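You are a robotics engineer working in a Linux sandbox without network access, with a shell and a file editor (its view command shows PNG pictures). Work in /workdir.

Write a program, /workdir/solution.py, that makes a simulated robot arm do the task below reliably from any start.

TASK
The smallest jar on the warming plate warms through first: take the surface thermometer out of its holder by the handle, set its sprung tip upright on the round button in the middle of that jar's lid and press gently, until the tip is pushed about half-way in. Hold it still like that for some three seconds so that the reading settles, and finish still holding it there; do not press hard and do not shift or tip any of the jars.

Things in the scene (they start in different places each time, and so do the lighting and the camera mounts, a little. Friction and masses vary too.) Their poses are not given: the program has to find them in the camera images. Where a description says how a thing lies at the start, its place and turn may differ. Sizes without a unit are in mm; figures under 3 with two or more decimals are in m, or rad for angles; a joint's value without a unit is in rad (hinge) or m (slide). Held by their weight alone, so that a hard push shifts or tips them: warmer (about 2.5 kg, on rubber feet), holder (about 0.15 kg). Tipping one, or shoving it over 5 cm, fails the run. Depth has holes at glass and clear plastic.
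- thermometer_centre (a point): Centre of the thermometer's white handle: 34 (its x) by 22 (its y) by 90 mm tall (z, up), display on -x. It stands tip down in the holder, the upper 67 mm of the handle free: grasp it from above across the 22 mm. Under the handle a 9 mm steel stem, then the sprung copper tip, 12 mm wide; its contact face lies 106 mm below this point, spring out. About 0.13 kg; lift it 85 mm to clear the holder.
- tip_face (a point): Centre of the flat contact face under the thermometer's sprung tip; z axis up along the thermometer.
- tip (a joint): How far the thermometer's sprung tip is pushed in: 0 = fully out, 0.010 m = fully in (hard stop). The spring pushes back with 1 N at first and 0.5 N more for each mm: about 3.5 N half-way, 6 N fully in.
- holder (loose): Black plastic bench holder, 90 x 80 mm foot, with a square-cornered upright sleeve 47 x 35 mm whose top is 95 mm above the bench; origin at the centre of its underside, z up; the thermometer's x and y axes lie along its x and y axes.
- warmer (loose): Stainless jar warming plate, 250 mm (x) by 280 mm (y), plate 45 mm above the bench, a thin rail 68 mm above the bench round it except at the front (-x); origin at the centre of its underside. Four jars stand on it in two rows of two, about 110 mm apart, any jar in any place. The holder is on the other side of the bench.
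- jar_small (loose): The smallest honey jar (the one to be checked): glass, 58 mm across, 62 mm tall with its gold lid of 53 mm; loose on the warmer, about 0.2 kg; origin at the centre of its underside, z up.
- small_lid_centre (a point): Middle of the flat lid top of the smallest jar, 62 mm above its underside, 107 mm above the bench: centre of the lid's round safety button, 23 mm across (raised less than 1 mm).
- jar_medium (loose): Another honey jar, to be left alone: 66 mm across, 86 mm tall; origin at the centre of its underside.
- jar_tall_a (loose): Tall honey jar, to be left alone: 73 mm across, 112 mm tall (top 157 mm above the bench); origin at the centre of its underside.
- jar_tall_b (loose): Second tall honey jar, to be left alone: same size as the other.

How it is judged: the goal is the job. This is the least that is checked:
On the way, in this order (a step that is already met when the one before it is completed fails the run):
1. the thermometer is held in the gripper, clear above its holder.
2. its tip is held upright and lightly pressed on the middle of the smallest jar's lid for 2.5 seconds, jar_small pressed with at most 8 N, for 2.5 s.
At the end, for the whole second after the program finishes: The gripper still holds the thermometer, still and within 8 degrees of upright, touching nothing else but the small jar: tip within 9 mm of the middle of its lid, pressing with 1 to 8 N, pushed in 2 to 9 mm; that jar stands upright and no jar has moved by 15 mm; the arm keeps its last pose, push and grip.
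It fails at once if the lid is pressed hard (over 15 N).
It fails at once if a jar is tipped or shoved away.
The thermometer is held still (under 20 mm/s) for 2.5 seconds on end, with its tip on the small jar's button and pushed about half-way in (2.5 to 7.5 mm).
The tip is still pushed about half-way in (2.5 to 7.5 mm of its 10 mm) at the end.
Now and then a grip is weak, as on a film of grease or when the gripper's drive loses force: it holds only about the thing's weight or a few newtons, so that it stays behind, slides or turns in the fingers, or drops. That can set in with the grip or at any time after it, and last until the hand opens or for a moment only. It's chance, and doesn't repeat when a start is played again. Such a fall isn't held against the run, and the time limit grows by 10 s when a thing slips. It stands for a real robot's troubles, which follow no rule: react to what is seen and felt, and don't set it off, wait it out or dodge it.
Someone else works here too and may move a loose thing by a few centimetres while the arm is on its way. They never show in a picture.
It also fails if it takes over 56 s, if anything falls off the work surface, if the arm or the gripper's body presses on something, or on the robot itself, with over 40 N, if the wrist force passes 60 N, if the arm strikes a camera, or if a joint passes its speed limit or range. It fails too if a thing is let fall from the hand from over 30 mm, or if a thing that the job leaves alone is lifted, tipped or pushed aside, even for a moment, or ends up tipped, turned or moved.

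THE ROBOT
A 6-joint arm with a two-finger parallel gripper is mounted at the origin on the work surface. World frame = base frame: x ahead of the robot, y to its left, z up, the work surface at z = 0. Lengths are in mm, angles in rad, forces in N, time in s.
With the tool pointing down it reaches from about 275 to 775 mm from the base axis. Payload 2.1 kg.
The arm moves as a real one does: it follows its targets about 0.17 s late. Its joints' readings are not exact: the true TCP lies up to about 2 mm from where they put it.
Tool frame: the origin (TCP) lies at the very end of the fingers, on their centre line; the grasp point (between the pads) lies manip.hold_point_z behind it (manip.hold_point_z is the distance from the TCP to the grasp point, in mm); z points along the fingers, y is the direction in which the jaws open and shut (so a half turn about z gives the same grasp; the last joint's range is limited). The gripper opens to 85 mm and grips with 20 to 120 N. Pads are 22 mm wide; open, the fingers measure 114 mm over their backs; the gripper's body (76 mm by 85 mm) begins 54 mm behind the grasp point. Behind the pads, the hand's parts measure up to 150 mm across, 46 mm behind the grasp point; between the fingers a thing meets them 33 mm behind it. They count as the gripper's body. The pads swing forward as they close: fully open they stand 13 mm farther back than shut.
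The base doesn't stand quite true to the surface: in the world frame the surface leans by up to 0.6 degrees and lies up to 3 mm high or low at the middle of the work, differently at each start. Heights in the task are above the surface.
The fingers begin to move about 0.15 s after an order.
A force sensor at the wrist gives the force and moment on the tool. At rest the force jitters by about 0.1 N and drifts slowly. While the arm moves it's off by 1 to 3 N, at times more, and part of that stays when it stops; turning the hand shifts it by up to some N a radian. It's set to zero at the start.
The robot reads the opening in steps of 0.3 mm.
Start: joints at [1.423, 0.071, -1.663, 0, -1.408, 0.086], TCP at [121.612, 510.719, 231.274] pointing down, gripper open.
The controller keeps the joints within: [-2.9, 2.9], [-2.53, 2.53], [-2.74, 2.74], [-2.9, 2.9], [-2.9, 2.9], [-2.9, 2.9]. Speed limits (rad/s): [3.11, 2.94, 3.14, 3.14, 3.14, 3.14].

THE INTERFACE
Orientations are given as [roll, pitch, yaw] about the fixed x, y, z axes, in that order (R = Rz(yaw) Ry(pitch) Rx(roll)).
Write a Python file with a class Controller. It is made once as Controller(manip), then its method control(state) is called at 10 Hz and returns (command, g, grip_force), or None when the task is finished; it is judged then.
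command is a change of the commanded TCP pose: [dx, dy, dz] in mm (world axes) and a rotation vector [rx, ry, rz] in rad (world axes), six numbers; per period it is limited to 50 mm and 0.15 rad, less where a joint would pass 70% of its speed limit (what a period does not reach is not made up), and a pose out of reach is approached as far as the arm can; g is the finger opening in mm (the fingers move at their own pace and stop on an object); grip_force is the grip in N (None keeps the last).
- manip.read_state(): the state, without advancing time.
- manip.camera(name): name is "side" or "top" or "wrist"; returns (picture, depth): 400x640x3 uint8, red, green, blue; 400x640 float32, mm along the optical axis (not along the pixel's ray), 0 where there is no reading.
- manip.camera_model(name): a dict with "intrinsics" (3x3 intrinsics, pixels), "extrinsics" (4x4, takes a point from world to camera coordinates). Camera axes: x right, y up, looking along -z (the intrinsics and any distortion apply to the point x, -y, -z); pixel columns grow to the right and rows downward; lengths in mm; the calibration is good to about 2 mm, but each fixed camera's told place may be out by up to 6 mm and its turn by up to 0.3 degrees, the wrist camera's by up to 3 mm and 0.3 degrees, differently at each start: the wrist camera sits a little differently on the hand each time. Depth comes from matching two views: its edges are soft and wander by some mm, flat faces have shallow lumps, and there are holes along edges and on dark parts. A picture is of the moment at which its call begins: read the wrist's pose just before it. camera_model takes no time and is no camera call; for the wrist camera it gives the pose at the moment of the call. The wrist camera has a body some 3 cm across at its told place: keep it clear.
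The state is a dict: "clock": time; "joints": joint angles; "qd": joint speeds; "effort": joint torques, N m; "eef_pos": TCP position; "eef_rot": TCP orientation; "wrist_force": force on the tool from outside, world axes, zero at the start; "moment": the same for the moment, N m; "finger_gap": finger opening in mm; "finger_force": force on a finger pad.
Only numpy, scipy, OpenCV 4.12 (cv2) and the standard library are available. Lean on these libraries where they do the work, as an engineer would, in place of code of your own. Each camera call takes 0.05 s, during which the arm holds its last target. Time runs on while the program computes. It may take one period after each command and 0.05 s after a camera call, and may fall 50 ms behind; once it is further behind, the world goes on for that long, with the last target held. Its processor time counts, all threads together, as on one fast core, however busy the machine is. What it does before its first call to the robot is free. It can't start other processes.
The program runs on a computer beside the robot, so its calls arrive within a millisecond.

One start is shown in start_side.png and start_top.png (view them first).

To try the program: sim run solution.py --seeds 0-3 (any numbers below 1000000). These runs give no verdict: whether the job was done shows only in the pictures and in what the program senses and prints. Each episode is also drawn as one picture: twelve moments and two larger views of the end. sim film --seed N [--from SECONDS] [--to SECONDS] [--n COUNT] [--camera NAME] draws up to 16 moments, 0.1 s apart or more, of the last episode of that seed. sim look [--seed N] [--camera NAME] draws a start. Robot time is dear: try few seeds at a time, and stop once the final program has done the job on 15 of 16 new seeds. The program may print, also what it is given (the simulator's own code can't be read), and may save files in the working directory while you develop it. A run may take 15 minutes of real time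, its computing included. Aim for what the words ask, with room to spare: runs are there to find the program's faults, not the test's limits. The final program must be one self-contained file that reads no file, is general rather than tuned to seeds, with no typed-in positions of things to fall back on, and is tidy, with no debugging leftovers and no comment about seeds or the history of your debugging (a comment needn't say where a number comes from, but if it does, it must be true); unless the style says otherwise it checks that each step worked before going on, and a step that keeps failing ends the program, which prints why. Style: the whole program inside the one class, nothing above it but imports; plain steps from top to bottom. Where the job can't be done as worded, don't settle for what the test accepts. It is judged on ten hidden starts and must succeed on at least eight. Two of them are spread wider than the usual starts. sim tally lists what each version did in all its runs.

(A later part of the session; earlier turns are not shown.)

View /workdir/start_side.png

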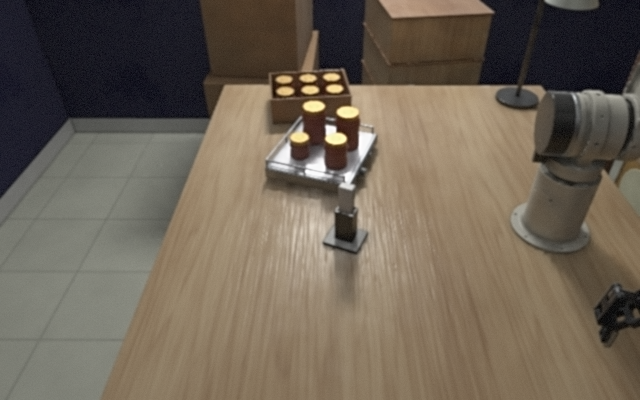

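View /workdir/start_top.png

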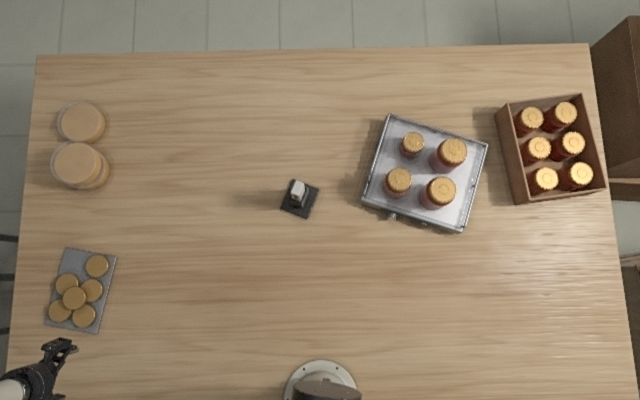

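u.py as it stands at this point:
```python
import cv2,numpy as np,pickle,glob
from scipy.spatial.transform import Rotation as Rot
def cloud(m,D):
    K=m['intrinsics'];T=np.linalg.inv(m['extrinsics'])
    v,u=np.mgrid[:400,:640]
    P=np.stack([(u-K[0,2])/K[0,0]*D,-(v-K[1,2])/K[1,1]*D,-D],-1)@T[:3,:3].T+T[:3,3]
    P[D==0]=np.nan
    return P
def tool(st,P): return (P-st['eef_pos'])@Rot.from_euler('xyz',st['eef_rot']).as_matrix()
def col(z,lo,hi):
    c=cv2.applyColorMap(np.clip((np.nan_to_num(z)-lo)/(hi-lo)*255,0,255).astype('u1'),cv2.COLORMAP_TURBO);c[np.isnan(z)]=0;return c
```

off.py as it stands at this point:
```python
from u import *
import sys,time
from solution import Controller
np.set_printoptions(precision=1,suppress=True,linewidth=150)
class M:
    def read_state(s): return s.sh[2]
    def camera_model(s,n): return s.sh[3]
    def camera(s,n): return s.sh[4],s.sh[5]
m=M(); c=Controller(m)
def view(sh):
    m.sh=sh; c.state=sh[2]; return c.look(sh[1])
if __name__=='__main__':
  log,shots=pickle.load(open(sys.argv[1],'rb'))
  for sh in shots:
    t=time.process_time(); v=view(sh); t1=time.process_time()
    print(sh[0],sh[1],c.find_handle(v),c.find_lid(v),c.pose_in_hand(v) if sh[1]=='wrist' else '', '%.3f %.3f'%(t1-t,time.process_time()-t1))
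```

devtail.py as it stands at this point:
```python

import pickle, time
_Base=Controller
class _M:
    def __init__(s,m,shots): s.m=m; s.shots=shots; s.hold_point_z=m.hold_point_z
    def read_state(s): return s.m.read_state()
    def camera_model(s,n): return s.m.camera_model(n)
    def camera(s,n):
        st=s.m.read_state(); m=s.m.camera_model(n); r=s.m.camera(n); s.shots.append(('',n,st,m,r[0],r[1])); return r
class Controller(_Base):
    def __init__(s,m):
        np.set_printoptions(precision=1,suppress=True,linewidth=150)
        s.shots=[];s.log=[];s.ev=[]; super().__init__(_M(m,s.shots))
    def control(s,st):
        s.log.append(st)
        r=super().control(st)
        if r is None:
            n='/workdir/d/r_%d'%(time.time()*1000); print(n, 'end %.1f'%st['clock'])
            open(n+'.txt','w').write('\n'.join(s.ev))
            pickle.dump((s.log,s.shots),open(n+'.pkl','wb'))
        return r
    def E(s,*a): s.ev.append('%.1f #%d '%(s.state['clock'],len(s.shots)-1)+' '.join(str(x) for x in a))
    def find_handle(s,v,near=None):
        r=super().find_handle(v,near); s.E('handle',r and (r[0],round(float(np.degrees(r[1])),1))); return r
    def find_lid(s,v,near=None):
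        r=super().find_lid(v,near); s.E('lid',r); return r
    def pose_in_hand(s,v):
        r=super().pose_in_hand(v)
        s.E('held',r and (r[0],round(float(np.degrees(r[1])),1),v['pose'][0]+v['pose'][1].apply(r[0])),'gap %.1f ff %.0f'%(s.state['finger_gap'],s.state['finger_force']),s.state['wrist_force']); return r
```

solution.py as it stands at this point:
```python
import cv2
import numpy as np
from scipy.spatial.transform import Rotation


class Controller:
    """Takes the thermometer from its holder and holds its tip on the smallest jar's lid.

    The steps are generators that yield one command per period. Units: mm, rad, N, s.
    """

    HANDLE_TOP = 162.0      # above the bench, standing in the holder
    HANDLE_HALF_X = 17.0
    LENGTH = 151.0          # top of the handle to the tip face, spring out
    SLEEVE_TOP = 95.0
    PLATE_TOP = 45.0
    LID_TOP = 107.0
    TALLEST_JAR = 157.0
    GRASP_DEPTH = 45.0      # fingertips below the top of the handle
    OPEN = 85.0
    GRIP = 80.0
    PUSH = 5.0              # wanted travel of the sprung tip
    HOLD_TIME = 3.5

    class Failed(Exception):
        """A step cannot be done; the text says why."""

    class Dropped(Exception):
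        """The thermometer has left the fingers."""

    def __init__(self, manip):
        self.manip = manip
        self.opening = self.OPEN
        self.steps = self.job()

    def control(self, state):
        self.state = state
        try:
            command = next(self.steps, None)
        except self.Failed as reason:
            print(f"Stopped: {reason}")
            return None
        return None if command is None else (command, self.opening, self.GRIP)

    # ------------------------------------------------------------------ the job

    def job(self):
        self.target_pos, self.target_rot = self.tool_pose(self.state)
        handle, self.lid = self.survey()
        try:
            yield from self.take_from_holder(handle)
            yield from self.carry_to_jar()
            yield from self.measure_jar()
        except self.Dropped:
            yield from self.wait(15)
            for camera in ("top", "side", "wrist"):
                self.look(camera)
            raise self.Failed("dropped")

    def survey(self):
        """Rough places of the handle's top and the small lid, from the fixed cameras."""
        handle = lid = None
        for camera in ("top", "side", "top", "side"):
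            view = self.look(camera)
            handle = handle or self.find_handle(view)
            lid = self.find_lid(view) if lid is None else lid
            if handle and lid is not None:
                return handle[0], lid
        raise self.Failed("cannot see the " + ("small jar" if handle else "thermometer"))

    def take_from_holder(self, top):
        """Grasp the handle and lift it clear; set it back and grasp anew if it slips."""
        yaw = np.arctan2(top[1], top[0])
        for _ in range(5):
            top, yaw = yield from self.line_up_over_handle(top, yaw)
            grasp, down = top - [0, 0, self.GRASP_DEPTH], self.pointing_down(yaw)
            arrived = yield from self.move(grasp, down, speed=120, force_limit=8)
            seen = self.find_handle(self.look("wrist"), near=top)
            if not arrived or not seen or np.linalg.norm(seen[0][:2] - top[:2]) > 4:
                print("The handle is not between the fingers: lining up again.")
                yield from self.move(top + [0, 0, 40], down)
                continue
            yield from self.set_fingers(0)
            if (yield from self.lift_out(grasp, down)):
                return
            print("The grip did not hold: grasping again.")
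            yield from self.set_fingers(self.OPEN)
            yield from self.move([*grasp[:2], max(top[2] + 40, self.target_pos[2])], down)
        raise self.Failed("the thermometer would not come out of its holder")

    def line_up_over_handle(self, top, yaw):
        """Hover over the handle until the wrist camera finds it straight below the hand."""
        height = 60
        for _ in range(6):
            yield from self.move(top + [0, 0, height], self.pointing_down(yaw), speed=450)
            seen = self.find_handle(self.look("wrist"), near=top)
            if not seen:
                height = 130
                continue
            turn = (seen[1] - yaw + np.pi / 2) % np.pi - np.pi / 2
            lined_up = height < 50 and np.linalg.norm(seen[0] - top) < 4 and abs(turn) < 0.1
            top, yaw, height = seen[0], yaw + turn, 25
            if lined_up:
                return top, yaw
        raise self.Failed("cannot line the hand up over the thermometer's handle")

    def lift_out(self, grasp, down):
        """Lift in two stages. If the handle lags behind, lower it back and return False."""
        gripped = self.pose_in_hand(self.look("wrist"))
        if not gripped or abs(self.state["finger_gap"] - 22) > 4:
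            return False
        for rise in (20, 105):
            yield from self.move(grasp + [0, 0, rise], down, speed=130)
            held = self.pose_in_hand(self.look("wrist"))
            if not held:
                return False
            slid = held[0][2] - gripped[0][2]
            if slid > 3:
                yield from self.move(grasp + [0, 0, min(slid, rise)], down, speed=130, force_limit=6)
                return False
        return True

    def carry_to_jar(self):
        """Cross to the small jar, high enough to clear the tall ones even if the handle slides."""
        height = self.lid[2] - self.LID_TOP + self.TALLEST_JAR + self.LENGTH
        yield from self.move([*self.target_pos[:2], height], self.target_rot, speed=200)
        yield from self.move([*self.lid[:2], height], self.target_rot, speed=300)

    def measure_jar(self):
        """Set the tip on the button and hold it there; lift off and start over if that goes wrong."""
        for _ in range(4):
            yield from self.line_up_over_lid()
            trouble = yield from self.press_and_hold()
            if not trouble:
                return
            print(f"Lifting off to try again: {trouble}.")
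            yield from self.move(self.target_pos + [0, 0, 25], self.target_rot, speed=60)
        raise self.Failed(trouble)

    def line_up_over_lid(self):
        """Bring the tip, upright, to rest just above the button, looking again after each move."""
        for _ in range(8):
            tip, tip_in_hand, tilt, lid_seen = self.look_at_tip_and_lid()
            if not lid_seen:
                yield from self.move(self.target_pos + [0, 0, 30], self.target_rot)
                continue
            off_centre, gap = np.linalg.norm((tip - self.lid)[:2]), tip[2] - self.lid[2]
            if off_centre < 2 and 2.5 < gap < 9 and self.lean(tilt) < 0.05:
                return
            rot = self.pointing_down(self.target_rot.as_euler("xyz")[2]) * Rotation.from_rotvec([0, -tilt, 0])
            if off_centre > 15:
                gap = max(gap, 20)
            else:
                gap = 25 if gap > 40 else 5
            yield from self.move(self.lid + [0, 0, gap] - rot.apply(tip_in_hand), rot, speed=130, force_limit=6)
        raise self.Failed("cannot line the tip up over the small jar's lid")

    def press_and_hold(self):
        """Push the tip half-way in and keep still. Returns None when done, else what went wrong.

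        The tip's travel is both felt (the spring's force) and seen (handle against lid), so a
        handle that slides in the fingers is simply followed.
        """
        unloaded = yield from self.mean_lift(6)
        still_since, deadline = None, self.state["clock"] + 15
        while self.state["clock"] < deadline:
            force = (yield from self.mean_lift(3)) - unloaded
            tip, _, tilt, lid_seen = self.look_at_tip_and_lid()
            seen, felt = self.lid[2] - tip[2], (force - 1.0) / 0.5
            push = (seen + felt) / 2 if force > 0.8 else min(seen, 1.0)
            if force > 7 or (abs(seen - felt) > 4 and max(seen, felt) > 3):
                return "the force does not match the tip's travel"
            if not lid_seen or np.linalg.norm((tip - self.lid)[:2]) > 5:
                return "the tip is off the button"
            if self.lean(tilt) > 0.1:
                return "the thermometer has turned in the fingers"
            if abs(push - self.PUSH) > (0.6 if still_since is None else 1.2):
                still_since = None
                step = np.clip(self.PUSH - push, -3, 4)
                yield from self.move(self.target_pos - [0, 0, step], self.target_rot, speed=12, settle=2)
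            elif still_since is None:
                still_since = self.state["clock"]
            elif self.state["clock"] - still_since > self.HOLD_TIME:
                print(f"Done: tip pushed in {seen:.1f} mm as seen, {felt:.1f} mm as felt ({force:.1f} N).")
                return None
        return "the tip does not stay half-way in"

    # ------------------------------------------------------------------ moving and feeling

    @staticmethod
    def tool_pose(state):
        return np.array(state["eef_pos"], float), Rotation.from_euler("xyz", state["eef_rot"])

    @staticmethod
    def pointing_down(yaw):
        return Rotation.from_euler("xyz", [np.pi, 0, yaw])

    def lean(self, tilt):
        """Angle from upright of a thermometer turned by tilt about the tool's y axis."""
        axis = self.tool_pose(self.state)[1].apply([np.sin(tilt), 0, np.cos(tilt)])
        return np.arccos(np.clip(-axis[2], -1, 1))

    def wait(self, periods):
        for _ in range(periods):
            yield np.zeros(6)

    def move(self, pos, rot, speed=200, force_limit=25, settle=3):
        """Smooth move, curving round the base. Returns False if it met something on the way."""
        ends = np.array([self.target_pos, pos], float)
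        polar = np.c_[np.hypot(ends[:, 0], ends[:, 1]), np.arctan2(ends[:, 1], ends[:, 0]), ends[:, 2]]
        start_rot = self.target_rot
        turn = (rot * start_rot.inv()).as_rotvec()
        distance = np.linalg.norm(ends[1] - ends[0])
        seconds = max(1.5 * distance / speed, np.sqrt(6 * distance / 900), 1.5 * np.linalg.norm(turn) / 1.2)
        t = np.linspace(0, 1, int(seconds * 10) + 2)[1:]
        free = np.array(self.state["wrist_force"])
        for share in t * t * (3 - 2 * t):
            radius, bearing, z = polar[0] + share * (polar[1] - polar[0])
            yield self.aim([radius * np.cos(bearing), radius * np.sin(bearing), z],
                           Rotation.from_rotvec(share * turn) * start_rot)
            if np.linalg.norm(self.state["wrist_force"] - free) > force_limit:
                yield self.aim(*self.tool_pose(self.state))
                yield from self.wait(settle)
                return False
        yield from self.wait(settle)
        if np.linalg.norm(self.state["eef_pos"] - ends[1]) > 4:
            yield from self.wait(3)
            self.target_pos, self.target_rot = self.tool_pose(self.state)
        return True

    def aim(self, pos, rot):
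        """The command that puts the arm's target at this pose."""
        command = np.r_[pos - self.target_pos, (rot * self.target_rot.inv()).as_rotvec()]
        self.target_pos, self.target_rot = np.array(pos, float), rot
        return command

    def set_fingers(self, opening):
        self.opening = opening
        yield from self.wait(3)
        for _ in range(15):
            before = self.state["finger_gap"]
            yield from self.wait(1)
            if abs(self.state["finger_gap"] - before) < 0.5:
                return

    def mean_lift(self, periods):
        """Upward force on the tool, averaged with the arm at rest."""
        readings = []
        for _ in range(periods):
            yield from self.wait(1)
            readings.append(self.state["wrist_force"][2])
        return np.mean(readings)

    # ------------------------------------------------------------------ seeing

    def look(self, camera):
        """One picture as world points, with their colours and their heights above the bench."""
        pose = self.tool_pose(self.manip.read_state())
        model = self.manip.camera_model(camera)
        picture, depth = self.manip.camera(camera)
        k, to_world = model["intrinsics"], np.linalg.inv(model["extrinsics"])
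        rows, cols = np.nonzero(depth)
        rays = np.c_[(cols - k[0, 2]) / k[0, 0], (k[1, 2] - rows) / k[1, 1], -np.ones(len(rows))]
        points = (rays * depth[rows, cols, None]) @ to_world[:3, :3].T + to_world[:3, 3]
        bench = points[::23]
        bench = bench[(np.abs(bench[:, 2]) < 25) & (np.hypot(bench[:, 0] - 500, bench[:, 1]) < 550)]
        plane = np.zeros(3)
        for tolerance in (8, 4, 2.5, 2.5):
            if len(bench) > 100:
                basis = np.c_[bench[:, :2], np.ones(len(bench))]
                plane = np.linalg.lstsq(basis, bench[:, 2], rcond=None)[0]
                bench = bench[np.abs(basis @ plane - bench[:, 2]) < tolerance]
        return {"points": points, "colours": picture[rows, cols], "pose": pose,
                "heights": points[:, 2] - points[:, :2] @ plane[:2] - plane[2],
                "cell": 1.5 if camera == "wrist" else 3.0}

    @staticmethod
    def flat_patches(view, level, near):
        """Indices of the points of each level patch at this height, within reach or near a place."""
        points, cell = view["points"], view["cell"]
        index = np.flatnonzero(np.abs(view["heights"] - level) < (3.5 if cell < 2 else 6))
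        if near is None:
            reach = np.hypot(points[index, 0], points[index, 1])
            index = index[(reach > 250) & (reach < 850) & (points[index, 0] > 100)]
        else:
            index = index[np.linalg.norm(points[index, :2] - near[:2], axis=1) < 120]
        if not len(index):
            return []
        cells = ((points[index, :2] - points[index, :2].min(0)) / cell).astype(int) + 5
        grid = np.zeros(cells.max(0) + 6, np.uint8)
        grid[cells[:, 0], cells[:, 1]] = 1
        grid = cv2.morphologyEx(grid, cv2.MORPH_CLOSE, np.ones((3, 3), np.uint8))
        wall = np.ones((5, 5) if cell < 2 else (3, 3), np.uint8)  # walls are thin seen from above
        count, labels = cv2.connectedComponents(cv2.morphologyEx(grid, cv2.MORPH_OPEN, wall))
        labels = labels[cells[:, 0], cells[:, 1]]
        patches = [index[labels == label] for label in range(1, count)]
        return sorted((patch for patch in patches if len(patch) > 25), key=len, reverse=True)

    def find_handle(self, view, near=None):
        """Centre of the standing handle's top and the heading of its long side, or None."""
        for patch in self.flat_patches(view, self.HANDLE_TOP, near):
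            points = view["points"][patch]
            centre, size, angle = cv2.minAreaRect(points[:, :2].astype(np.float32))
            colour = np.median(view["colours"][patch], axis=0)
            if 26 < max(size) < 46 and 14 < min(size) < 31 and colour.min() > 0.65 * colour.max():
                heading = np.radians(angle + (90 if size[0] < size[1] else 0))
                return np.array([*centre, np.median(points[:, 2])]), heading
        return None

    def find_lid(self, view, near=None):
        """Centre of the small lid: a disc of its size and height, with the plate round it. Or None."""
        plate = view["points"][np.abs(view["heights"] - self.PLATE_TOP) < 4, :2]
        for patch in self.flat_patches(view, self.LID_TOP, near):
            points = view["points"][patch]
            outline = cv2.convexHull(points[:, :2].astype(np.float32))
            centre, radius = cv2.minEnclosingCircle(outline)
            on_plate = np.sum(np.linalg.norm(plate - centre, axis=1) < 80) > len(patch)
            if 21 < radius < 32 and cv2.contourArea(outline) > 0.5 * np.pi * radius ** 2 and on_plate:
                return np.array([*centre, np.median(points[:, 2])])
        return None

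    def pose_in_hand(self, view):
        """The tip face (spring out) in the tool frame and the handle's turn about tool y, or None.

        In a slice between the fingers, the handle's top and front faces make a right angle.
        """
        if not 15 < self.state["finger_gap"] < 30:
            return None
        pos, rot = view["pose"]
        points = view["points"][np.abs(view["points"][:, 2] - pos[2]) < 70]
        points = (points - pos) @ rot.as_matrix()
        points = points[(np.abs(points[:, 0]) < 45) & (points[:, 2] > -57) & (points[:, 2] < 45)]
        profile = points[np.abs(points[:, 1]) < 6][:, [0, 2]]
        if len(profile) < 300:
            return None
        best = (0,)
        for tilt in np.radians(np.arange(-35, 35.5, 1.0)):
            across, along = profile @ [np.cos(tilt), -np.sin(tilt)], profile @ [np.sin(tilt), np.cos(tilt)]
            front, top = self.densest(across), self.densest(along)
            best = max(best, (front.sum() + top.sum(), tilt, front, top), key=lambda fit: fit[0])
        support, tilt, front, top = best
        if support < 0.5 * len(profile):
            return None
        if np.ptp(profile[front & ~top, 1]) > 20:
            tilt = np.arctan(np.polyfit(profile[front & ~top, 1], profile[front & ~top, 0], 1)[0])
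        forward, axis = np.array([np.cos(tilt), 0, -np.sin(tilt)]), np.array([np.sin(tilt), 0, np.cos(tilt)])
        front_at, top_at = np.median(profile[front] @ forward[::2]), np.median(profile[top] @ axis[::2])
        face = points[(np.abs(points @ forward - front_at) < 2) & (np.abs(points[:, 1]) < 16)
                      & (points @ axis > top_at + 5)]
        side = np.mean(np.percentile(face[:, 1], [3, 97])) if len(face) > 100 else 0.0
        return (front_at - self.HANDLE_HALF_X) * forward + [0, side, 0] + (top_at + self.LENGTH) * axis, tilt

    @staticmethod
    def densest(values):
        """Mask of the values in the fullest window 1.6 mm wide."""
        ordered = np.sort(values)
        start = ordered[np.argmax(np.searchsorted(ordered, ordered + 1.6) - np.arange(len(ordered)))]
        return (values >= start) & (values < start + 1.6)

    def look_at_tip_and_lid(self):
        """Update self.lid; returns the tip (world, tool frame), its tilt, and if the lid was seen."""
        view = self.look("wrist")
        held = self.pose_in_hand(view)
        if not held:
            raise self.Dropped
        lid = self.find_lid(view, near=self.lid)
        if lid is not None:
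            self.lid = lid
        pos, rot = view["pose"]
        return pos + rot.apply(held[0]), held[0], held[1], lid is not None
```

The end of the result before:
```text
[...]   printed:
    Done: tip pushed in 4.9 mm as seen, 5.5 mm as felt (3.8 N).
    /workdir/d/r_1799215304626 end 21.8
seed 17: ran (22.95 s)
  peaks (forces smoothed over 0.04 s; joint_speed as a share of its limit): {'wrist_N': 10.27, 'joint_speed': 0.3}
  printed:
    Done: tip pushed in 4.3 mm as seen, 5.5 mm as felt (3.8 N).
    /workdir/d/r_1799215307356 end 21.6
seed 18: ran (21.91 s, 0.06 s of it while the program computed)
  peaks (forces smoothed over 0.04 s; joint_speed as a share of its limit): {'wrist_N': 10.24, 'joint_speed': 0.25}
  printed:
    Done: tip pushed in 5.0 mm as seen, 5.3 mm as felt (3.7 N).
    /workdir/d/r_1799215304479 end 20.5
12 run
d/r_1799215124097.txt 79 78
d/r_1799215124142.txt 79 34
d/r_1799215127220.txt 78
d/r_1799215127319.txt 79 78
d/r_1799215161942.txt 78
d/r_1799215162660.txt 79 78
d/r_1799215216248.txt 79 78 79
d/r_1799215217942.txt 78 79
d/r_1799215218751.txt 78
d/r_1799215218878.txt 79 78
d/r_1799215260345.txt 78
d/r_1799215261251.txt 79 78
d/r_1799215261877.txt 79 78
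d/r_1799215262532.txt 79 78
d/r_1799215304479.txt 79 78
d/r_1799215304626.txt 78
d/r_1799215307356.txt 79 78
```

```bash
cd /workdir; python3 -c "
from u import *
np.set_printoptions(precision=1,suppress=True,linewidth=170)
for f in sorted(glob.glob('d/r_*.pkl')):
  try: log,sh=pickle.load(open(f,'rb'))
  except Exception as e: print(f,e);continue
  ff=np.array([s['finger_force'] for s in log]); i=np.argmax(ff>60)
  print(f,ff[i:].min().round(), 'j6',np.round([s['joints'][5] for s in log],1)[[i,-1]])
  if ff[i:].min()<60: print(ff[i-2:i+15])
  L=open(f[:-3]+'txt').read().split('\n')
  H=[l.split('handle')[1] for l in L if 'handle' in l]; J=[l.split('lid')[1] for l in L if 'lid' in l]
  print('   ',H,J[:3],J[-1])
" | sed 's/array//g'
```

View /workdir/pics/film_10_4.png

```text
d/r_1799215124097.pkl 78.0 j6 [0.1 0.4]
    [' (([497. , -86.6, 161.4]), 170.5)', ' (([504.4, -87.4, 162.9]), 170.0)', ' (([504.7, -87.6, 162.8]), 169.5)', ' (([505. , -88.1, 162.8]), 169.8)'] [' [567.   54.  105.6]', ' [570.6  54.5 107.2]', ' [571.1  54.8 107. ]']  [571.6  54.2 107. ]
d/r_1799215124142.pkl 34.0 j6 [0.9 0.3]
[ 0.   0.  77.7 78.5 78.9 34.8 34.2 34.2 34.2 34.2 34.2 34.2 34.2 34.2 34.2 34.2 34.2]
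    [' (([445.9, 170.3, 162.3]), 155.5)', ' (([445.4, 176.7, 160. ]), 157.0)', ' (([444.9, 176.3, 160.1]), 157.9)', ' (([444.6, 176. , 160.2]), 156.2)'] [' [513.7 -67.8 107.9]', ' [514.7 -64.9 104.5]', ' [514.6 -65.  104.6]']  [514.3 -65.4 104.7]
d/r_1799215127220.pkl 78.0 j6 [0.9 0.1]
    [' None', ' (([578. , 298.3, 160.3]), 166.1)', ' (([577.7, 297. , 161.9]), 160.3)', ' (([579.6, 297.2, 161.8]), 161.8)', ' (([578.7, 297.3, 161.7]), 160.3)'] [' [ 588.7 -147.6  105.5]', ' [ 593.4 -156.7  107.1]', ' [ 594.  -157.2  106.8]']  [ 593.6 -157.9  106.8]
d/r_1799215127319.pkl 78.0 j6 [0.2 1. ]
    [' (([ 596.5, -185. ,  165.6]), 153.6)', ' (([ 589.4, -186.1,  159.3]), 153.7)', ' (([ 589.6, -185.9,  159.4]), 153.0)', ' (([ 588.6, -185.5,  159.4]), 153.8)'] [' [625.3 280.1 114.4]', ' [617.8 280.2 107.2]', ' [617.8 279.9 107.2]']  [618.1 279.6 107.2]
d/r_1799215161942.pkl 78.0 j6 [ 0.6 -0.3]
    [' None', ' None', ' (([503.6, 142.9, 162.5]), 175.1)', ' (([505.7, 142.2, 160.6]), 165.4)', ' (([504.9, 140.8, 160.7]), 165.3)', ' (([506.5, 140.1, 160.7]), 166.4)'] [' [ 514.4 -336.8  102.1]', ' [ 517.1 -340.6  101. ]', ' [ 517.6 -341.2  101.1]']  [ 517.3 -341.5  101. ]
d/r_1799215162660.pkl 78.0 j6 [-0.4  0.5]
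    [' (([ 577. , -162.3,  164. ]), 179.0)', ' (([ 578. , -162.1,  165.3]), 13.4)', ' (([ 578.7, -161.8,  165.5]), 10.9)', ' (([ 578.2, -162.4,  165.5]), 10.8)'] [' [436.6 288.4 109.3]', ' [437.6 289.5 111.8]', ' [437.8 289.1 111.8]']  [438.3 289.5 111.8]
d/r_1799215216248.pkl 78.0 j6 [ 0.2 -0.3]
    [' (([603.4, 116.7, 165.4]), 3.1)', ' (([604.7, 119.4, 164.6]), 4.6)', ' (([604.4, 119.1, 164.7]), 3.9)', ' (([605.7, 119. , 164.8]), 4.4)'] [' [ 568.5 -180.5  108.1]', ' [ 567.9 -178.6  106.5]', ' [ 568.5 -178.8  106.7]']  [ 568.2 -179.   106.6]
d/r_1799215217942.pkl 78.0 j6 [-0.3  0.4]
    [' (([ 495.8, -291.3,  161.2]), 0.4)', ' (([ 493.7, -292.1,  161.1]), 172.8)', ' (([ 493.1, -292.4,  161.2]), 171.8)', ' (([ 492.3, -292.6,  161.1]), 171.2)'] [' [457.3  61.8 109.9]', ' [454.6  64.2 107.7]', ' [454.7  63.7 107.5]']  [455.   63.4 107.5]
d/r_1799215218751.pkl 78.0 j6 [ 0.2 -0.2]
    [' (([513.6,  48.5, 159.2]), 6.7)', ' (([507.6,  43.7, 161.1]), 176.9)', ' (([507.5,  43.2, 161.2]), 176.5)', ' (([506.2,  43.2, 161.4]), 177.2)'] [' [ 485.7 -163.6  106.7]', ' [ 479.3 -168.5  106.4]', ' [ 479.4 -168.9  106.5]']  [ 478.9 -169.3  106.6]
d/r_1799215218878.pkl 78.0 j6 [-0.   0.7]
    [' (([ 482.5, -221.1,  162.7]), 169.7)', ' (([ 481.9, -220.5,  162.4]), 163.1)', ' (([ 482.3, -220.9,  162.5]), 163.0)', ' (([ 482.3, -220.4,  162.4]), 163.5)'] [' [557.2 198.5 107.5]', ' [553.4 202.2 106.6]', ' [553.4 201.6 106.5]']  [554.1 201.5 106.5]
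d/r_1799215260345.pkl 78.0 j6 [0.7 0.2]
    [' (([596.2,  83.5, 161.9]), 157.5)', ' (([592.1,  79.1, 162.8]), 152.6)', ' (([590.9,  78.7, 162.8]), 150.3)', ' (([590. ,  79.2, 162.9]), 153.0)'] [' [ 425.3 -179.   106.3]', ' [ 417.2 -184.1  107.7]', ' [ 417.7 -184.5  107.8]']  [ 418.  -184.8  107.8]
d/r_1799215261251.pkl 78.0 j6 [1.2 0.3]
    [' None', ' (([439.8, 267.3, 163. ]), 149.4)', ' (([442.3, 260.2, 163.4]), 146.2)', ' (([442.4, 258.5, 163.4]), 145.9)', ' (([441.8, 258.4, 163.2]), 145.3)'] [' [ 488.7 -172.4  109.5]', ' [ 491.  -177.   110.8]', ' [ 491.3 -177.8  110.7]']  [ 491.2 -177.6  110.6]
d/r_1799215261877.pkl 78.0 j6 [0.1 1. ]
    [' (([ 499.3, -227.5,  157.4]), 167.1)', ' (([ 501. , -230.9,  158.7]), 158.7)', ' (([ 501.1, -230.5,  158.6]), 156.7)', ' (([ 500.7, -230.2,  158.6]), 156.4)'] [' [503.  298.   99.5]', ' [506.3 296.  101.6]', ' [507.5 296.  101.6]']  [507.5 296.2 101.6]
d/r_1799215262532.pkl 78.0 j6 [-0.1 -0.7]
    [' (([673.6, 123.4, 163.2]), 6.3)', ' (([676.4, 116.7, 162.3]), 14.5)', ' (([676.7, 116.1, 162.3]), 17.7)', ' (([675.3, 115.7, 162.3]), 13.8)'] [' [ 447.  -206.6  108.9]', ' [ 448.3 -213.5  107.2]', ' [ 447.9 -213.7  107.3]']  [ 448.  -214.   107.3]
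d/r_1799215304479.pkl 78.0 j6 [ 0.1 -0.7]
    [' (([501. , 209.4, 161.3]), 29.9)', ' (([498.5, 208.1, 165.5]), 22.6)', ' (([498.2, 207.8, 165.5]), 24.6)', ' (([498.2, 207.7, 165.7]), 24.3)'] [' [ 566.1 -201.1  105.5]', ' [ 562.6 -207.   109.8]', ' [ 563.5 -207.2  110. ]']  [ 563.5 -206.6  110. ]
d/r_1799215304626.pkl 78.0 j6 [0.1 0.9]
    [' (([ 519.9, -283.2,  160.8]), 143.2)', ' (([ 522.5, -286.7,  158.8]), 151.3)', ' (([ 522.3, -287.1,  158.8]), 151.4)', ' (([ 522.1, -287. ,  158.9]), 151.0)'] [' [603.6 226.1 110.9]', ' [607.7 224.1 107.5]', ' [608.6 223.3 107.5]']  [ 550.1 -394.9  112.4]
d/r_1799215307356.pkl 78.0 j6 [-0.4  0.4]
    [' None', ' None', ' (([ 557.5, -146.5,  160.4]), 14.2)', ' (([ 566.2, -153.5,  162.9]), 9.4)', ' (([ 566.6, -151.9,  163. ]), 10.9)', ' (([ 565.4, -152.1,  163.2]), 10.0)'] [' [454.5 245.8 109.4]', ' [462.4 241.9 110.2]', ' [463.  241.5 110.3]']  [462.9 241.  110.3]
```

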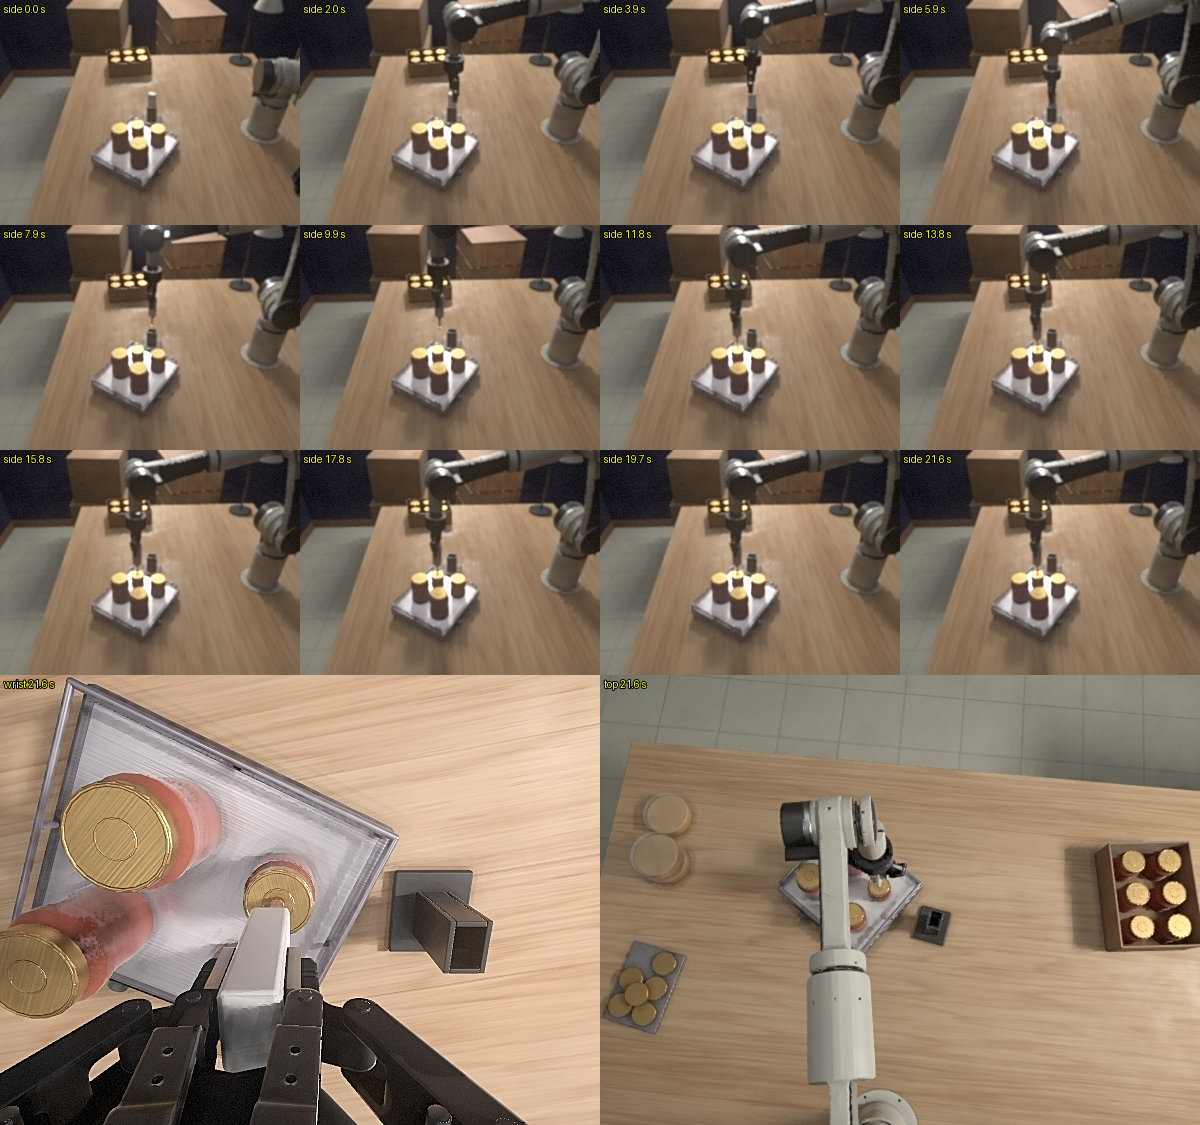

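```bash
cd /workdir; cat > t.py <<'E'
from off import *
for f in sorted(glob.glob('d/r_*.pkl')):
  log,shots=pickle.load(open(f,'rb'))
  ref=[c.find_handle(view(s)) for s in shots if s[1]=='wrist' and s[2]['clock']<4.5]; ref=[r for r in ref if r][0][0]
  for sh in shots:
    if sh[1]=='wrist': break
    v=view(sh); k=(np.linalg.norm(v['points'][:,:2]-ref[:2],axis=1)<40)&(v['heights']>140)
    o=[]
    for p in c.flat_patches(v,162,ref):
        q=v['points'][p]; o.append((len(p),np.round(cv2.minAreaRect(q[:,:2].astype('f4'))[1]),np.median(v['colours'][p],0)))
    print(f[-10:],sh[1],c.find_handle(v) is not None,k.sum(),np.percentile(v['heights'][k],[25,50,75,95]),o)
E
python3 t.py | sed 's/array//g'
```

```text
124097.pkl top True 119 [153.3 159.7 162.4 165.2] [(77, ([16., 29.]), ([194., 192., 185.]))]
124142.pkl top True 129 [155.3 160.2 162.8 165.8] [(92, ([18., 30.]), ([181., 179., 168.]))]
127220.pkl top False 120 [150.  158.5 161.4 163.8] [(69, ([16., 27.]), ([175., 176., 162.]))]
127220.pkl side True 281 [149.9 157.2 161.6 163.8] [(150, ([23., 33.]), ([180., 178., 166.]))]
127319.pkl top True 110 [153.6 159.9 162.3 165.5] [(71, ([16., 30.]), ([173., 170., 165.]))]
161942.pkl top False 129 [151.7 160.  162.3 164.7] [(78, ([17., 26.]), ([172., 171., 165.]))]
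161942.pkl side False 184 [147.7 155.3 160.2 162.8] [(86, ([23., 25.]), ([179.5, 171. , 164. ]))]
161942.pkl top True 137 [152.9 160.9 163.3 165.7] [(87, ([18., 32.]), ([171., 170., 165.]))]
162660.pkl top True 136 [156.1 160.4 163.  164.8] [(101, ([30., 22.]), ([174., 168., 160.]))]
216248.pkl top True 118 [152.9 159.2 162.4 164.9] [(79, ([30., 20.]), ([192., 188., 183.]))]
217942.pkl top True 126 [154.7 160.2 162.8 165.4] [(90, ([20., 30.]), ([182., 177., 170.]))]
218751.pkl top True 111 [156.  160.3 162.2 164.1] [(80, ([33., 15.]), ([190.5, 186. , 178. ]))]
218878.pkl top True 138 [154.2 160.7 163.1 165.6] [(93, ([21., 28.]), ([173., 171., 158.]))]
260345.pkl top True 119 [155.6 161.2 164.5 166.4] [(85, ([18., 29.]), ([176., 173., 167.]))]
261251.pkl top False 109 [153.5 160.4 162.5 165.5] [(71, ([18., 24.]), ([201., 199., 191.]))]
261251.pkl side True 229 [147.8 155.3 160.4 162.7] [(106, ([17., 31.]), ([180.5, 176.5, 167.5]))]
261877.pkl top True 113 [153.3 160.7 163.4 165.6] [(73, ([16., 30.]), ([197., 194., 181.]))]
262532.pkl top True 109 [154.  160.1 163.5 166.3] [(72, ([30., 16.]), ([171., 168., 164.]))]
304479.pkl top True 120 [153.7 159.9 162.6 164.7] [(82, ([33., 16.]), ([186.5, 187. , 177. ]))]
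304626.pkl top True 144 [152.9 160.  162.6 165.1] [(99, ([18., 34.]), ([213., 205., 196.]))]
307356.pkl top False 122 [153.7 160.1 163.  166.3] [(78, ([25., 19.]), ([188. , 185. , 173.5]))]
307356.pkl side False 124 [146.  153.  158.7 163.1] [(38, ([20., 17.]), ([155.5, 152. , 143.5]))]
307356.pkl top True 128 [152.9 160.  162.7 165.9] [(82, ([27., 18.]), ([188., 185., 174.]))]
```

```bash
cd /workdir; python3 - <<'E'
s=open('solution.py').read()
def rep(a,b):
    global s
    assert s.count(a)==1,a
    s=s.replace(a,b)
rep("(3.5 if cell < 2 else 6)","(4.5 if cell < 2 else 9)")
rep("""            if 26 < max(size) < 46 and 14 < min(size) < 31 and colour.min() > 0.65 * colour.max():""",
"""            long_enough = max(size) > (27 if view["cell"] < 2 else 16)  # far views round off its ends
            if long_enough and max(size) < 48 and 10 < min(size) < 34 and colour.min() > 0.7 * colour.max():""")
rep("off_centre < 2 and 2.5 < gap < 9 and","off_centre < (2 if gap > 2 else 4) and gap < 9 and")
rep("""        unloaded = yield from self.mean_lift(6)
        still_since, deadline = None, self.state["clock"] + 15
""","""        unloaded = yield from self.mean_lift(6)
        gap = self.look_at_tip_and_lid()[0][2] - self.lid[2]
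        if gap < 0.5:  # the handle has slid down and the spring already bears on the lid
            unloaded -= 1.0 + 0.5 * max(-gap, 0)
        still_since, deadline = None, self.state["clock"] + 22
""")
open('solution.py','w').write(s)
t=open('devtail.py').read()
t=t.replace("'/workdir/d/r_%d'%(time.time()*1000)","'/workdir/d/r_%d'%(time.time()*1e6)")
open('devtail.py','w').write(t)
E
python3 t.py | sed 's/array//g' | awk '{print $1,$2,$3,$9,$10,$11,$12}' ; mkdir -p old; mv d/r_* old/
cat > f_weak.py <<'E'
_Dev=Controller
class Controller(_Dev):
    # creep the fingers open until the handle starts to slide, and stay there
    def press_and_hold(s):
        if not hasattr(s,'did'):
            s.did=1; g=s.state['finger_gap']; z0=s.pose_in_hand(s.look('wrist'))[0][2]
            for k in range(40):
                s.opening=g-3+0.15*k
                yield from s.wait(2)
                h=s.pose_in_hand(s.look('wrist'))
                print(round(s.opening,2),round(s.state['finger_gap'],1),round(s.state['finger_force'],1),h and h[0])
                if not h or h[0][2]>z0+1 or s.state['finger_force']<1.5: break
        return (yield from super().press_and_hold())
E
cat solution.py devtail.py f_weak.py > dev.py; sim run dev.py --seeds 19; cat d/r_*.txt | grep held
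```

```text
124097.pkl top True [(89, ([17., 31.]), ([194.,
124142.pkl top True [(101, ([20., 32.]), ([180.,
127220.pkl top True [(83, ([19., 28.]), ([175.,
127220.pkl side True [(181, ([24., 35.]), ([177.,
127319.pkl top True [(83, ([17., 34.]), ([173.,
161942.pkl top True [(92, ([20., 29.]), ([172.,
161942.pkl side True [(107, ([27., 28.]), ([154.,
161942.pkl top True [(102, ([19., 32.]), ([171.
162660.pkl top True [(108, ([30., 22.]), ([174.,
216248.pkl top True [(86, ([30., 20.]), ([192.
217942.pkl top True [(95, ([20., 30.]), ([182.,
218751.pkl top True [(87, ([17., 31.]), ([191.,
218878.pkl top True [(104, ([21., 31.]), ([173.,
260345.pkl top True [(94, ([21., 31.]), ([176.,
261251.pkl top True [(78, ([18., 26.]), ([201.,
261251.pkl side True [(132, ([22., 33.]), ([161.
261877.pkl top True [(87, ([17., 33.]), ([197.,
262532.pkl top True [(82, ([33., 17.]), ([171.
304479.pkl top True [(93, ([34., 19.]), ([186.,
304626.pkl top True [(102, ([18., 36.]), ([212.5,
307356.pkl top True [(92, ([29., 20.]), ([188.,
307356.pkl side True [(54, ([25., 17.]), ([129.5,
307356.pkl top True [(95, ([29., 20.]), ([188.,
seed 19: stopped at 51.55 s: the program stopped with an error, or used up its computing time (51.55 s)
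  peaks (forces smoothed over 0.04 s; joint_speed as a share of its limit): {'wrist_N': 7.69, 'joint_speed': 0.28}
  printed:
    Traceback (most recent call last):
      File "/workdir/dev.py", line 394, in control
        pickle.dump((s.log,s.shots),open(n+'.pkl','wb'))
        ~~~~~~~~~~~^^^^^^^^^^^^^^^^^^^^^^^^^^^^^^^^^^^^^
    OSError: [Errno 27] File too large
    18.11 21.1 78.1 [ -0.4  -0.6 105.9]
    18.26 21.1 78.1 [ -0.6  -0.6 106. ]
    18.41 21.1 78.1 [  0.3  -0.7 106. ]
    18.56 21.1 78.1 [ -0.3  -0.7 106. ]
    18.71 21.1 78.1 [ -0.4  -0.6 106. ]
    18.86 21.1 78.1 [ -0.3  -0.6 105.9]
    19.01 21.1 78.1 [ -0.2  -0.6 106. ]
    19.16 21.1 78.1 [ -0.4  -0.7 105.9]
    19.31 21.1 78.1 [ -0.3  -0.6 106. ]
    19.46 21.1 78.1 [ -0.3  -0.7 105.9]
    19.61 21.1 78.1 [ -0.3  -0.7 106. ]
    19.76 21.1 78.1 [ -0.4  -0.7 105.9]
    19.91 21.1 78.1 [ -0.5  -0.6 105.9]
    20.06 21.1 78.1 [  0.2  -0.7 105.9]
    20.21 21.1 78.1 [ -0.6  -0.7 106. ]
    20.36 21.1 78.1 [ -0.2  -0.6 106. ]
    20.51 21.1 78.1 [ -0.4  -0.6 105.9]
    20.66 21.1 78.1 [  0.2  -0.6 106. ]
    20.81 21.1 78.1 [ -0.2  -0.6 106. ]
    20.96 21.1 70.3 [ -0.4  -0.6 105.9]
    21.11 21.4 60.3 [ -0.5  -0.6 105.9]
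    21.26 21.4 50.2 [ -0.4  -0.7 105.9]
    21.41 21.4 40.1 [ -0.2  -0.6 105.9]
    21.56 21.8 30.0 [ -0.4  -0.6 105.9]
    21.71 21.8 20.0 [ -0.5  -0.6 105.8]
    21.86 21.8 10.0 [ -0.4  -0.7 105.8]
    22.01 22.1 0.1 [  0.1  -0.7 107.3]
    Lifting off to try again: the force does not match the tip's travel.
    Lifting off to try again: the force does not match the tip's travel.
    Done: tip pushed in 5.8 mm as seen, 3.0 mm as felt (2.5 N).
    /workdir/d/r_1799215518400185 end 51.5
seed 19 drawn, picture: /workdir/pics/film_23_19.png
1 run
5.1 #4 held (array([  0.1,  -1. , 105.9]), 0.6, array([548.6, 238.1,  12.2])) gap 21.1 ff 79 [-0.4  1.3  7.5]
5.8 #5 held (array([  0.1,  -0.8, 106. ]), 0.6, array([548.4, 237.8,  31.7])) gap 21.1 ff 78 [-0.1  0.  -1.3]
7.2 #6 held (array([ -0.3,  -0.6, 106. ]), 0.3, array([547.8, 237.6, 116.4])) gap 21.1 ff 78 [ 0.   0.1 -1.9]
10.4 #7 held (array([ -0.3,  -0.6, 105.9]), 0.3, array([ 564.2, -121. ,  196.3])) gap 21.1 ff 78 [-0.1  0.1 -1.5]
11.6 #8 held (array([ -0.6,  -0.6, 106. ]), 0.2, array([ 559.4, -128.9,  131.2])) gap 21.1 ff 78 [ 0.1  0.3 -1.2]
12.3 #9 held (array([ -0.4,  -0.6, 106. ]), 0.3, array([ 558.8, -128.8,  111.2])) gap 21.1 ff 78 [ 0.4  0.3 -1.3]
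12.3 #10 held (array([ -0.4,  -0.6, 106. ]), 0.3, array([ 558.8, -128.8,  111.1])) gap 21.1 ff 78 [ 0.4  0.3 -1.3]
12.7 #11 held (array([ -0.4,  -0.6, 105.9]), 0.3, array([ 558.8, -128.8,  111. ])) gap 21.1 ff 78 [ 0.7  0.1 -1.6]
12.9 #12 held (array([ -0.6,  -0.6, 106. ]), 0.2, array([ 558.5, -128.7,  110.9])) gap 21.1 ff 78 [ 0.4 -0.1 -1.5]
13.2 #13 held (array([  0.3,  -0.7, 106. ]), 0.6, array([ 559.5, -128.5,  110.9])) gap 21.1 ff 78 [ 0.3 -0.1 -1.4]
13.4 #14 held (array([ -0.3,  -0.7, 106. ]), 0.3, array([ 558.9, -128.6,  110.9])) gap 21.1 ff 78 [ 0.4  0.2 -1.5]
13.7 #15 held (array([ -0.4,  -0.6, 106. ]), 0.3, array([ 558.7, -128.6,  110.9])) gap 21.1 ff 78 [ 0.6 -0.1 -1.3]
13.9 #16 held (array([ -0.3,  -0.6, 105.9]), 0.4, array([ 558.9, -128.6,  111. ])) gap 21.1 ff 78 [ 0.3  0.1 -1.4]
14.2 #17 held (array([ -0.2,  -0.6, 106. ]), 0.4, array([ 559. , -128.6,  110.9])) gap 21.1 ff 78 [ 0.6  0.1 -1.2]
14.4 #18 held (array([ -0.4,  -0.7, 105.9]), 0.3, array([ 558.8, -128.6,  110.9])) gap 21.1 ff 78 [ 0.5  0.1 -1.2]
14.7 #19 held (array([ -0.3,  -0.6, 106. ]), 0.4, array([ 558.9, -128.7,  110.9])) gap 21.1 ff 78 [ 0.3  0.3 -1.3]
14.9 #20 held (array([ -0.3,  -0.7, 105.9]), 0.4, array([ 558.9, -128.5,  110.9])) gap 21.1 ff 78 [ 0.6  0.2 -1.4]
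15.2 #21 held (array([ -0.3,  -0.7, 106. ]), 0.3, array([ 558.9, -128.6,  110.9])) gap 21.1 ff 78 [ 0.6  0.2 -1.3]
15.4 #22 held (array([ -0.4,  -0.7, 105.9]), 0.3, array([ 558.8, -128.6,  110.9])) gap 21.1 ff 78 [ 0.5  0.  -1.2]
15.7 #23 held (array([ -0.5,  -0.6, 105.9]), 0.3, array([ 558.7, -128.7,  110.9])) gap 21.1 ff 78 [ 0.6  0.1 -1.3]
15.9 #24 held (array([  0.2,  -0.7, 105.9]), 0.6, array([ 559.4, -128.5,  110.9])) gap 21.1 ff 78 [ 0.4  0.1 -1.5]
16.1 #25 held (array([ -0.6,  -0.7, 106. ]), 0.2, array([ 558.5, -128.6,  110.9])) gap 21.1 ff 78 [ 0.2  0.1 -1.5]
16.4 #26 held (array([ -0.2,  -0.6, 106. ]), 0.4, array([ 558.9, -128.7,  110.9])) gap 21.1 ff 78 [ 0.3  0.2 -1.2]
16.6 #27 held (array([ -0.4,  -0.6, 105.9]), 0.3, array([ 558.8, -128.7,  110.9])) gap 21.1 ff 78 [ 0.4 -0.  -1.1]
16.9 #28 held (array([  0.2,  -0.6, 106. ]), 0.6, array([ 559.4, -128.6,  110.9])) gap 21.1 ff 78 [ 0.3  0.2 -1.2]
17.1 #29 held (array([ -0.2,  -0.6, 106. ]), 0.4, array([ 559. , -128.6,  110.9])) gap 21.1 ff 78 [ 0.5  0.  -1.2]
17.4 #30 held (array([ -0.4,  -0.6, 105.9]), 0.3, array([ 558.8, -128.6,  111. ])) gap 21.1 ff 70 [ 0.4  0.1 -1.4]
17.6 #31 held (array([ -0.5,  -0.6, 105.9]), 0.3, array([ 558.7, -128.7,  110.9])) gap 21.4 ff 60 [ 0.6  0.2 -1.5]
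17.9 #32 held (array([ -0.4,  -0.7, 105.9]), 0.3, array([ 558.8, -128.6,  111. ])) gap 21.4 ff 50 [ 0.2 -0.  -1.4]
18.1 #33 held (array([ -0.2,  -0.6, 105.9]), 0.4, array([ 559. , -128.6,  111. ])) gap 21.4 ff 40 [ 0.6  0.2 -1.3]
18.4 #34 held (array([ -0.4,  -0.6, 105.9]), 0.3, array([ 558.8, -128.6,  111. ])) gap 21.8 ff 30 [ 0.4  0.  -1.3]
18.6 #35 held (array([ -0.5,  -0.6, 105.8]), 0.3, array([ 558.7, -128.7,  111. ])) gap 21.8 ff 20 [ 0.7  0.1 -1.6]
18.9 #36 held (array([ -0.4,  -0.7, 105.8]), 0.3, array([ 558.7, -128.6,  111.1])) gap 21.8 ff 10 [ 0.5 -0.  -1.2]
19.1 #37 held (array([  0.1,  -0.7, 107.3]), 0.6, array([ 559.3, -128.5,  109.6])) gap 22.1 ff 0 [ 0.6 -0.3 -0.4]
19.8 #38 held (array([ -0.1,  -0.7, 111.3]), 0.7, array([ 559. , -128.5,  105.6])) gap 22.1 ff 0 [ 0.4  0.1 -0.2]
20.1 #39 held (array([  0.3,  -0.7, 111.3]), 0.9, array([ 559.5, -128.5,  105.6])) gap 22.1 ff 0 [ 0.4  0.  -0. ]
21.3 #40 held (array([  0. ,  -0.8, 108.1]), 0.7, array([ 559.2, -128.4,  104.8])) gap 22.1 ff 0 [0.5 0.1 0.2]
22.4 #41 held (array([  0.1,  -0.8, 104.8]), 0.8, array([ 559.3, -128.4,  104.4])) gap 22.1 ff 0 [ 0.7 -0.4 -0. ]
23.4 #42 held (array([ -0. ,  -0.8, 101.1]), 0.7, array([ 559.2, -128.3,  104.2])) gap 22.1 ff 0 [0.3 0.2 0.4]
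24.4 #43 held (array([ 0.1, -0.8, 98.1]), 0.8, array([ 559.3, -128.4,  103.9])) gap 22.1 ff 0 [ 0.2 -0.1  0.4]
25.4 #44 held (array([-0.1, -0.8, 95.2]), 0.7, array([ 559.2, -128.3,  103.7])) gap 22.1 ff 1 [0.4 0.3 1. ]
26.4 #45 held (array([-0. , -0.8, 94.9]), 0.7, array([ 559.2, -128.3,  101.5])) gap 22.1 ff 1 [ 0.4 -0.2  1.1]
27.1 #46 held (array([-0.1, -0.8, 97.1]), 0.7, array([ 559.1, -128.3,   97.9])) gap 22.1 ff 1 [ 0.4 -0.4  1.2]
28.1 #47 held (array([ -0.1,  -0.7, 114. ]), 0.7, array([ 559. , -128.4,  105.6])) gap 22.1 ff 0 [ 0.2  0.2 -0.4]
28.8 #48 held (array([ -0. ,  -0.7, 114.2]), 0.7, array([ 559.1, -128.4,  105.7])) gap 22.1 ff 0 [ 0.2  0.  -0.7]
29.1 #49 held (array([  0.3,  -0.7, 114.3]), 0.8, array([ 559.4, -128.4,  105.7])) gap 22.1 ff 0 [ 0.   0.1 -0.7]
30.3 #50 held (array([  0.1,  -0.7, 110.6]), 0.8, array([ 559.3, -128.4,  105.4])) gap 22.1 ff 0 [ 0.3 -0.1 -0.3]
31.4 #51 held (array([  0. ,  -0.7, 106.8]), 0.7, array([ 559.2, -128.4,  105.1])) gap 22.1 ff 0 [ 0.  -0.1  0.1]
32.6 #52 held (array([  0. ,  -0.7, 103.1]), 0.7, array([ 559.3, -128.4,  104.8])) gap 22.1 ff 0 [0.3 0.2 0.2]
33.6 #53 held (array([-0.1, -0.8, 99.7]), 0.7, array([ 559.1, -128.3,  104.6])) gap 22.1 ff 0 [ 0.2 -0.1 -0. ]
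34.7 #54 held (array([ 0.1, -0.8, 96.3]), 0.8, array([ 559.4, -128.3,  104.2])) gap 22.1 ff 0 [0.5 0.1 0.3]
35.6 #55 held (array([-0.2, -0.8, 94.5]), 0.7, array([ 559.1, -128.3,  102.9])) gap 22.1 ff 0 [ 0.2 -0.1  0.8]
36.5 #56 held (array([-0.1, -0.9, 94.9]), 0.7, array([ 559.2, -128.3,  100.3])) gap 22.1 ff 0 [ 0.3 -0.   0.7]
37.2 #57 held (array([-0.1, -0.8, 95.1]), 0.7, array([ 559.1, -128.3,   99.2])) gap 22.1 ff 0 [0.2 0.1 1. ]
37.6 #58 held (array([-0.3, -0.9, 95.7]), 0.6, array([ 558.9, -128.3,   98.7])) gap 22.1 ff 0 [ 0.2 -0.3  0.8]
38.6 #59 held (array([  0.2,  -0.8, 113.5]), 0.8, array([ 559.3, -128.4,  105.6])) gap 22.1 ff 0 [ 0.1  0.3 -0.5]
39.3 #60 held (array([  0.2,  -0.8, 113.6]), 0.8, array([ 559.3, -128.4,  105.7])) gap 22.1 ff 0 [ 0.2  0.  -0.7]
39.6 #61 held (array([ -0. ,  -0.7, 113.7]), 0.7, array([ 559.1, -128.4,  105.6])) gap 22.1 ff 0 [ 0.1  0.3 -0.5]
40.8 #62 held (array([ -0. ,  -0.8, 110.1]), 0.8, array([ 559.2, -128.4,  105.4])) gap 22.1 ff 0 [ 0.3 -0.1 -0.1]
42.0 #63 held (array([  0.1,  -0.7, 106.4]), 0.8, array([ 559.3, -128.4,  105. ])) gap 22.1 ff 0 [0.3 0.2 0.1]
43.0 #64 held (array([ -0.2,  -0.8, 102.8]), 0.7, array([ 559. , -128.4,  104.9])) gap 22.1 ff 0 [ 0.4 -0.   0.5]
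44.0 #65 held (array([-0.2, -0.7, 99.7]), 0.7, array([ 559. , -128.4,  104.6])) gap 22.1 ff 0 [ 0.1 -0.1  0.3]
45.1 #66 held (array([-0. , -0.8, 96.7]), 0.8, array([ 559.2, -128.4,  104.3])) gap 22.1 ff 0 [ 0.3 -0.4  0.7]
46.0 #67 held (array([-0.1, -0.8, 95. ]), 0.7, array([ 559.1, -128.4,  103.2])) gap 22.1 ff 1 [ 0.4 -0.5  1.3]
46.9 #68 held (array([-0.2, -0.8, 94.5]), 0.7, array([ 559. , -128.3,  101.9])) gap 22.1 ff 1 [ 0.6 -0.2  1. ]
47.6 #69 held (array([-0.4, -0.8, 94.8]), 0.6, array([ 558.9, -128.4,  100.1])) gap 22.1 ff 1 [ 0.2 -0.1  1. ]
48.0 #70 held (array([-0.2, -0.9, 94.9]), 0.7, array([ 559.1, -128.3,  100.1])) gap 22.1 ff 1 [ 0.2 -0.2  1.1]
48.4 #71 held (array([-0.2, -0.8, 94.8]), 0.7, array([ 559. , -128.3,  100.2])) gap 22.1 ff 1 [ 0.2 -0.2  0.9]
48.7 #72 held (array([-0.4, -0.8, 94.9]), 0.6, array([ 558.8, -128.4,  100.1])) gap 22.1 ff 1 [ 0.3 -0.2  1. ]
49.0 #73 held (array([-0.3, -0.8, 94.8]), 0.6, array([ 558.9, -128.3,  100.2])) gap 22.1 ff 1 [ 0.3 -0.2  0.8]
49.4 #74 held (array([-0.3, -0.8, 94.8]), 0.6, array([ 559. , -128.3,  100.2])) gap 22.1 ff 1 [ 0.1 -0.2  1. ]
49.8 #75 held (array([-0.1, -0.8, 94.9]), 0.7, array([ 559.1, -128.3,  100.1])) gap 22.1 ff 1 [ 0.2 -0.1  0.9]
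50.1 #76 held (array([-0.4, -0.8, 94.9]), 0.6, array([ 558.8, -128.3,  100.1])) gap 22.1 ff 1 [ 0.3 -0.1  0.9]
50.5 #77 held (array([-0.2, -0.8, 94.9]), 0.7, array([ 559.1, -128.3,  100.1])) gap 22.1 ff 1 [ 0.  -0.2  0.9]
50.8 #78 held (array([-0.3, -0.9, 94.9]), 0.6, array([ 558.9, -128.3,  100.1])) gap 22.1 ff 1 [ 0.2 -0.1  0.8]
51.1 #79 held (array([-0.5, -0.8, 95. ]), 0.6, array([ 558.8, -128.3,  100. ])) gap 22.1 ff 1 [ 0.5 -0.1  1.1]
51.5 #80 held (array([-0.3, -0.8, 94.8]), 0.6, array([ 559. , -128.4,  100.2])) gap 22.1 ff 1 [ 0.4 -0.1  0.8]
```

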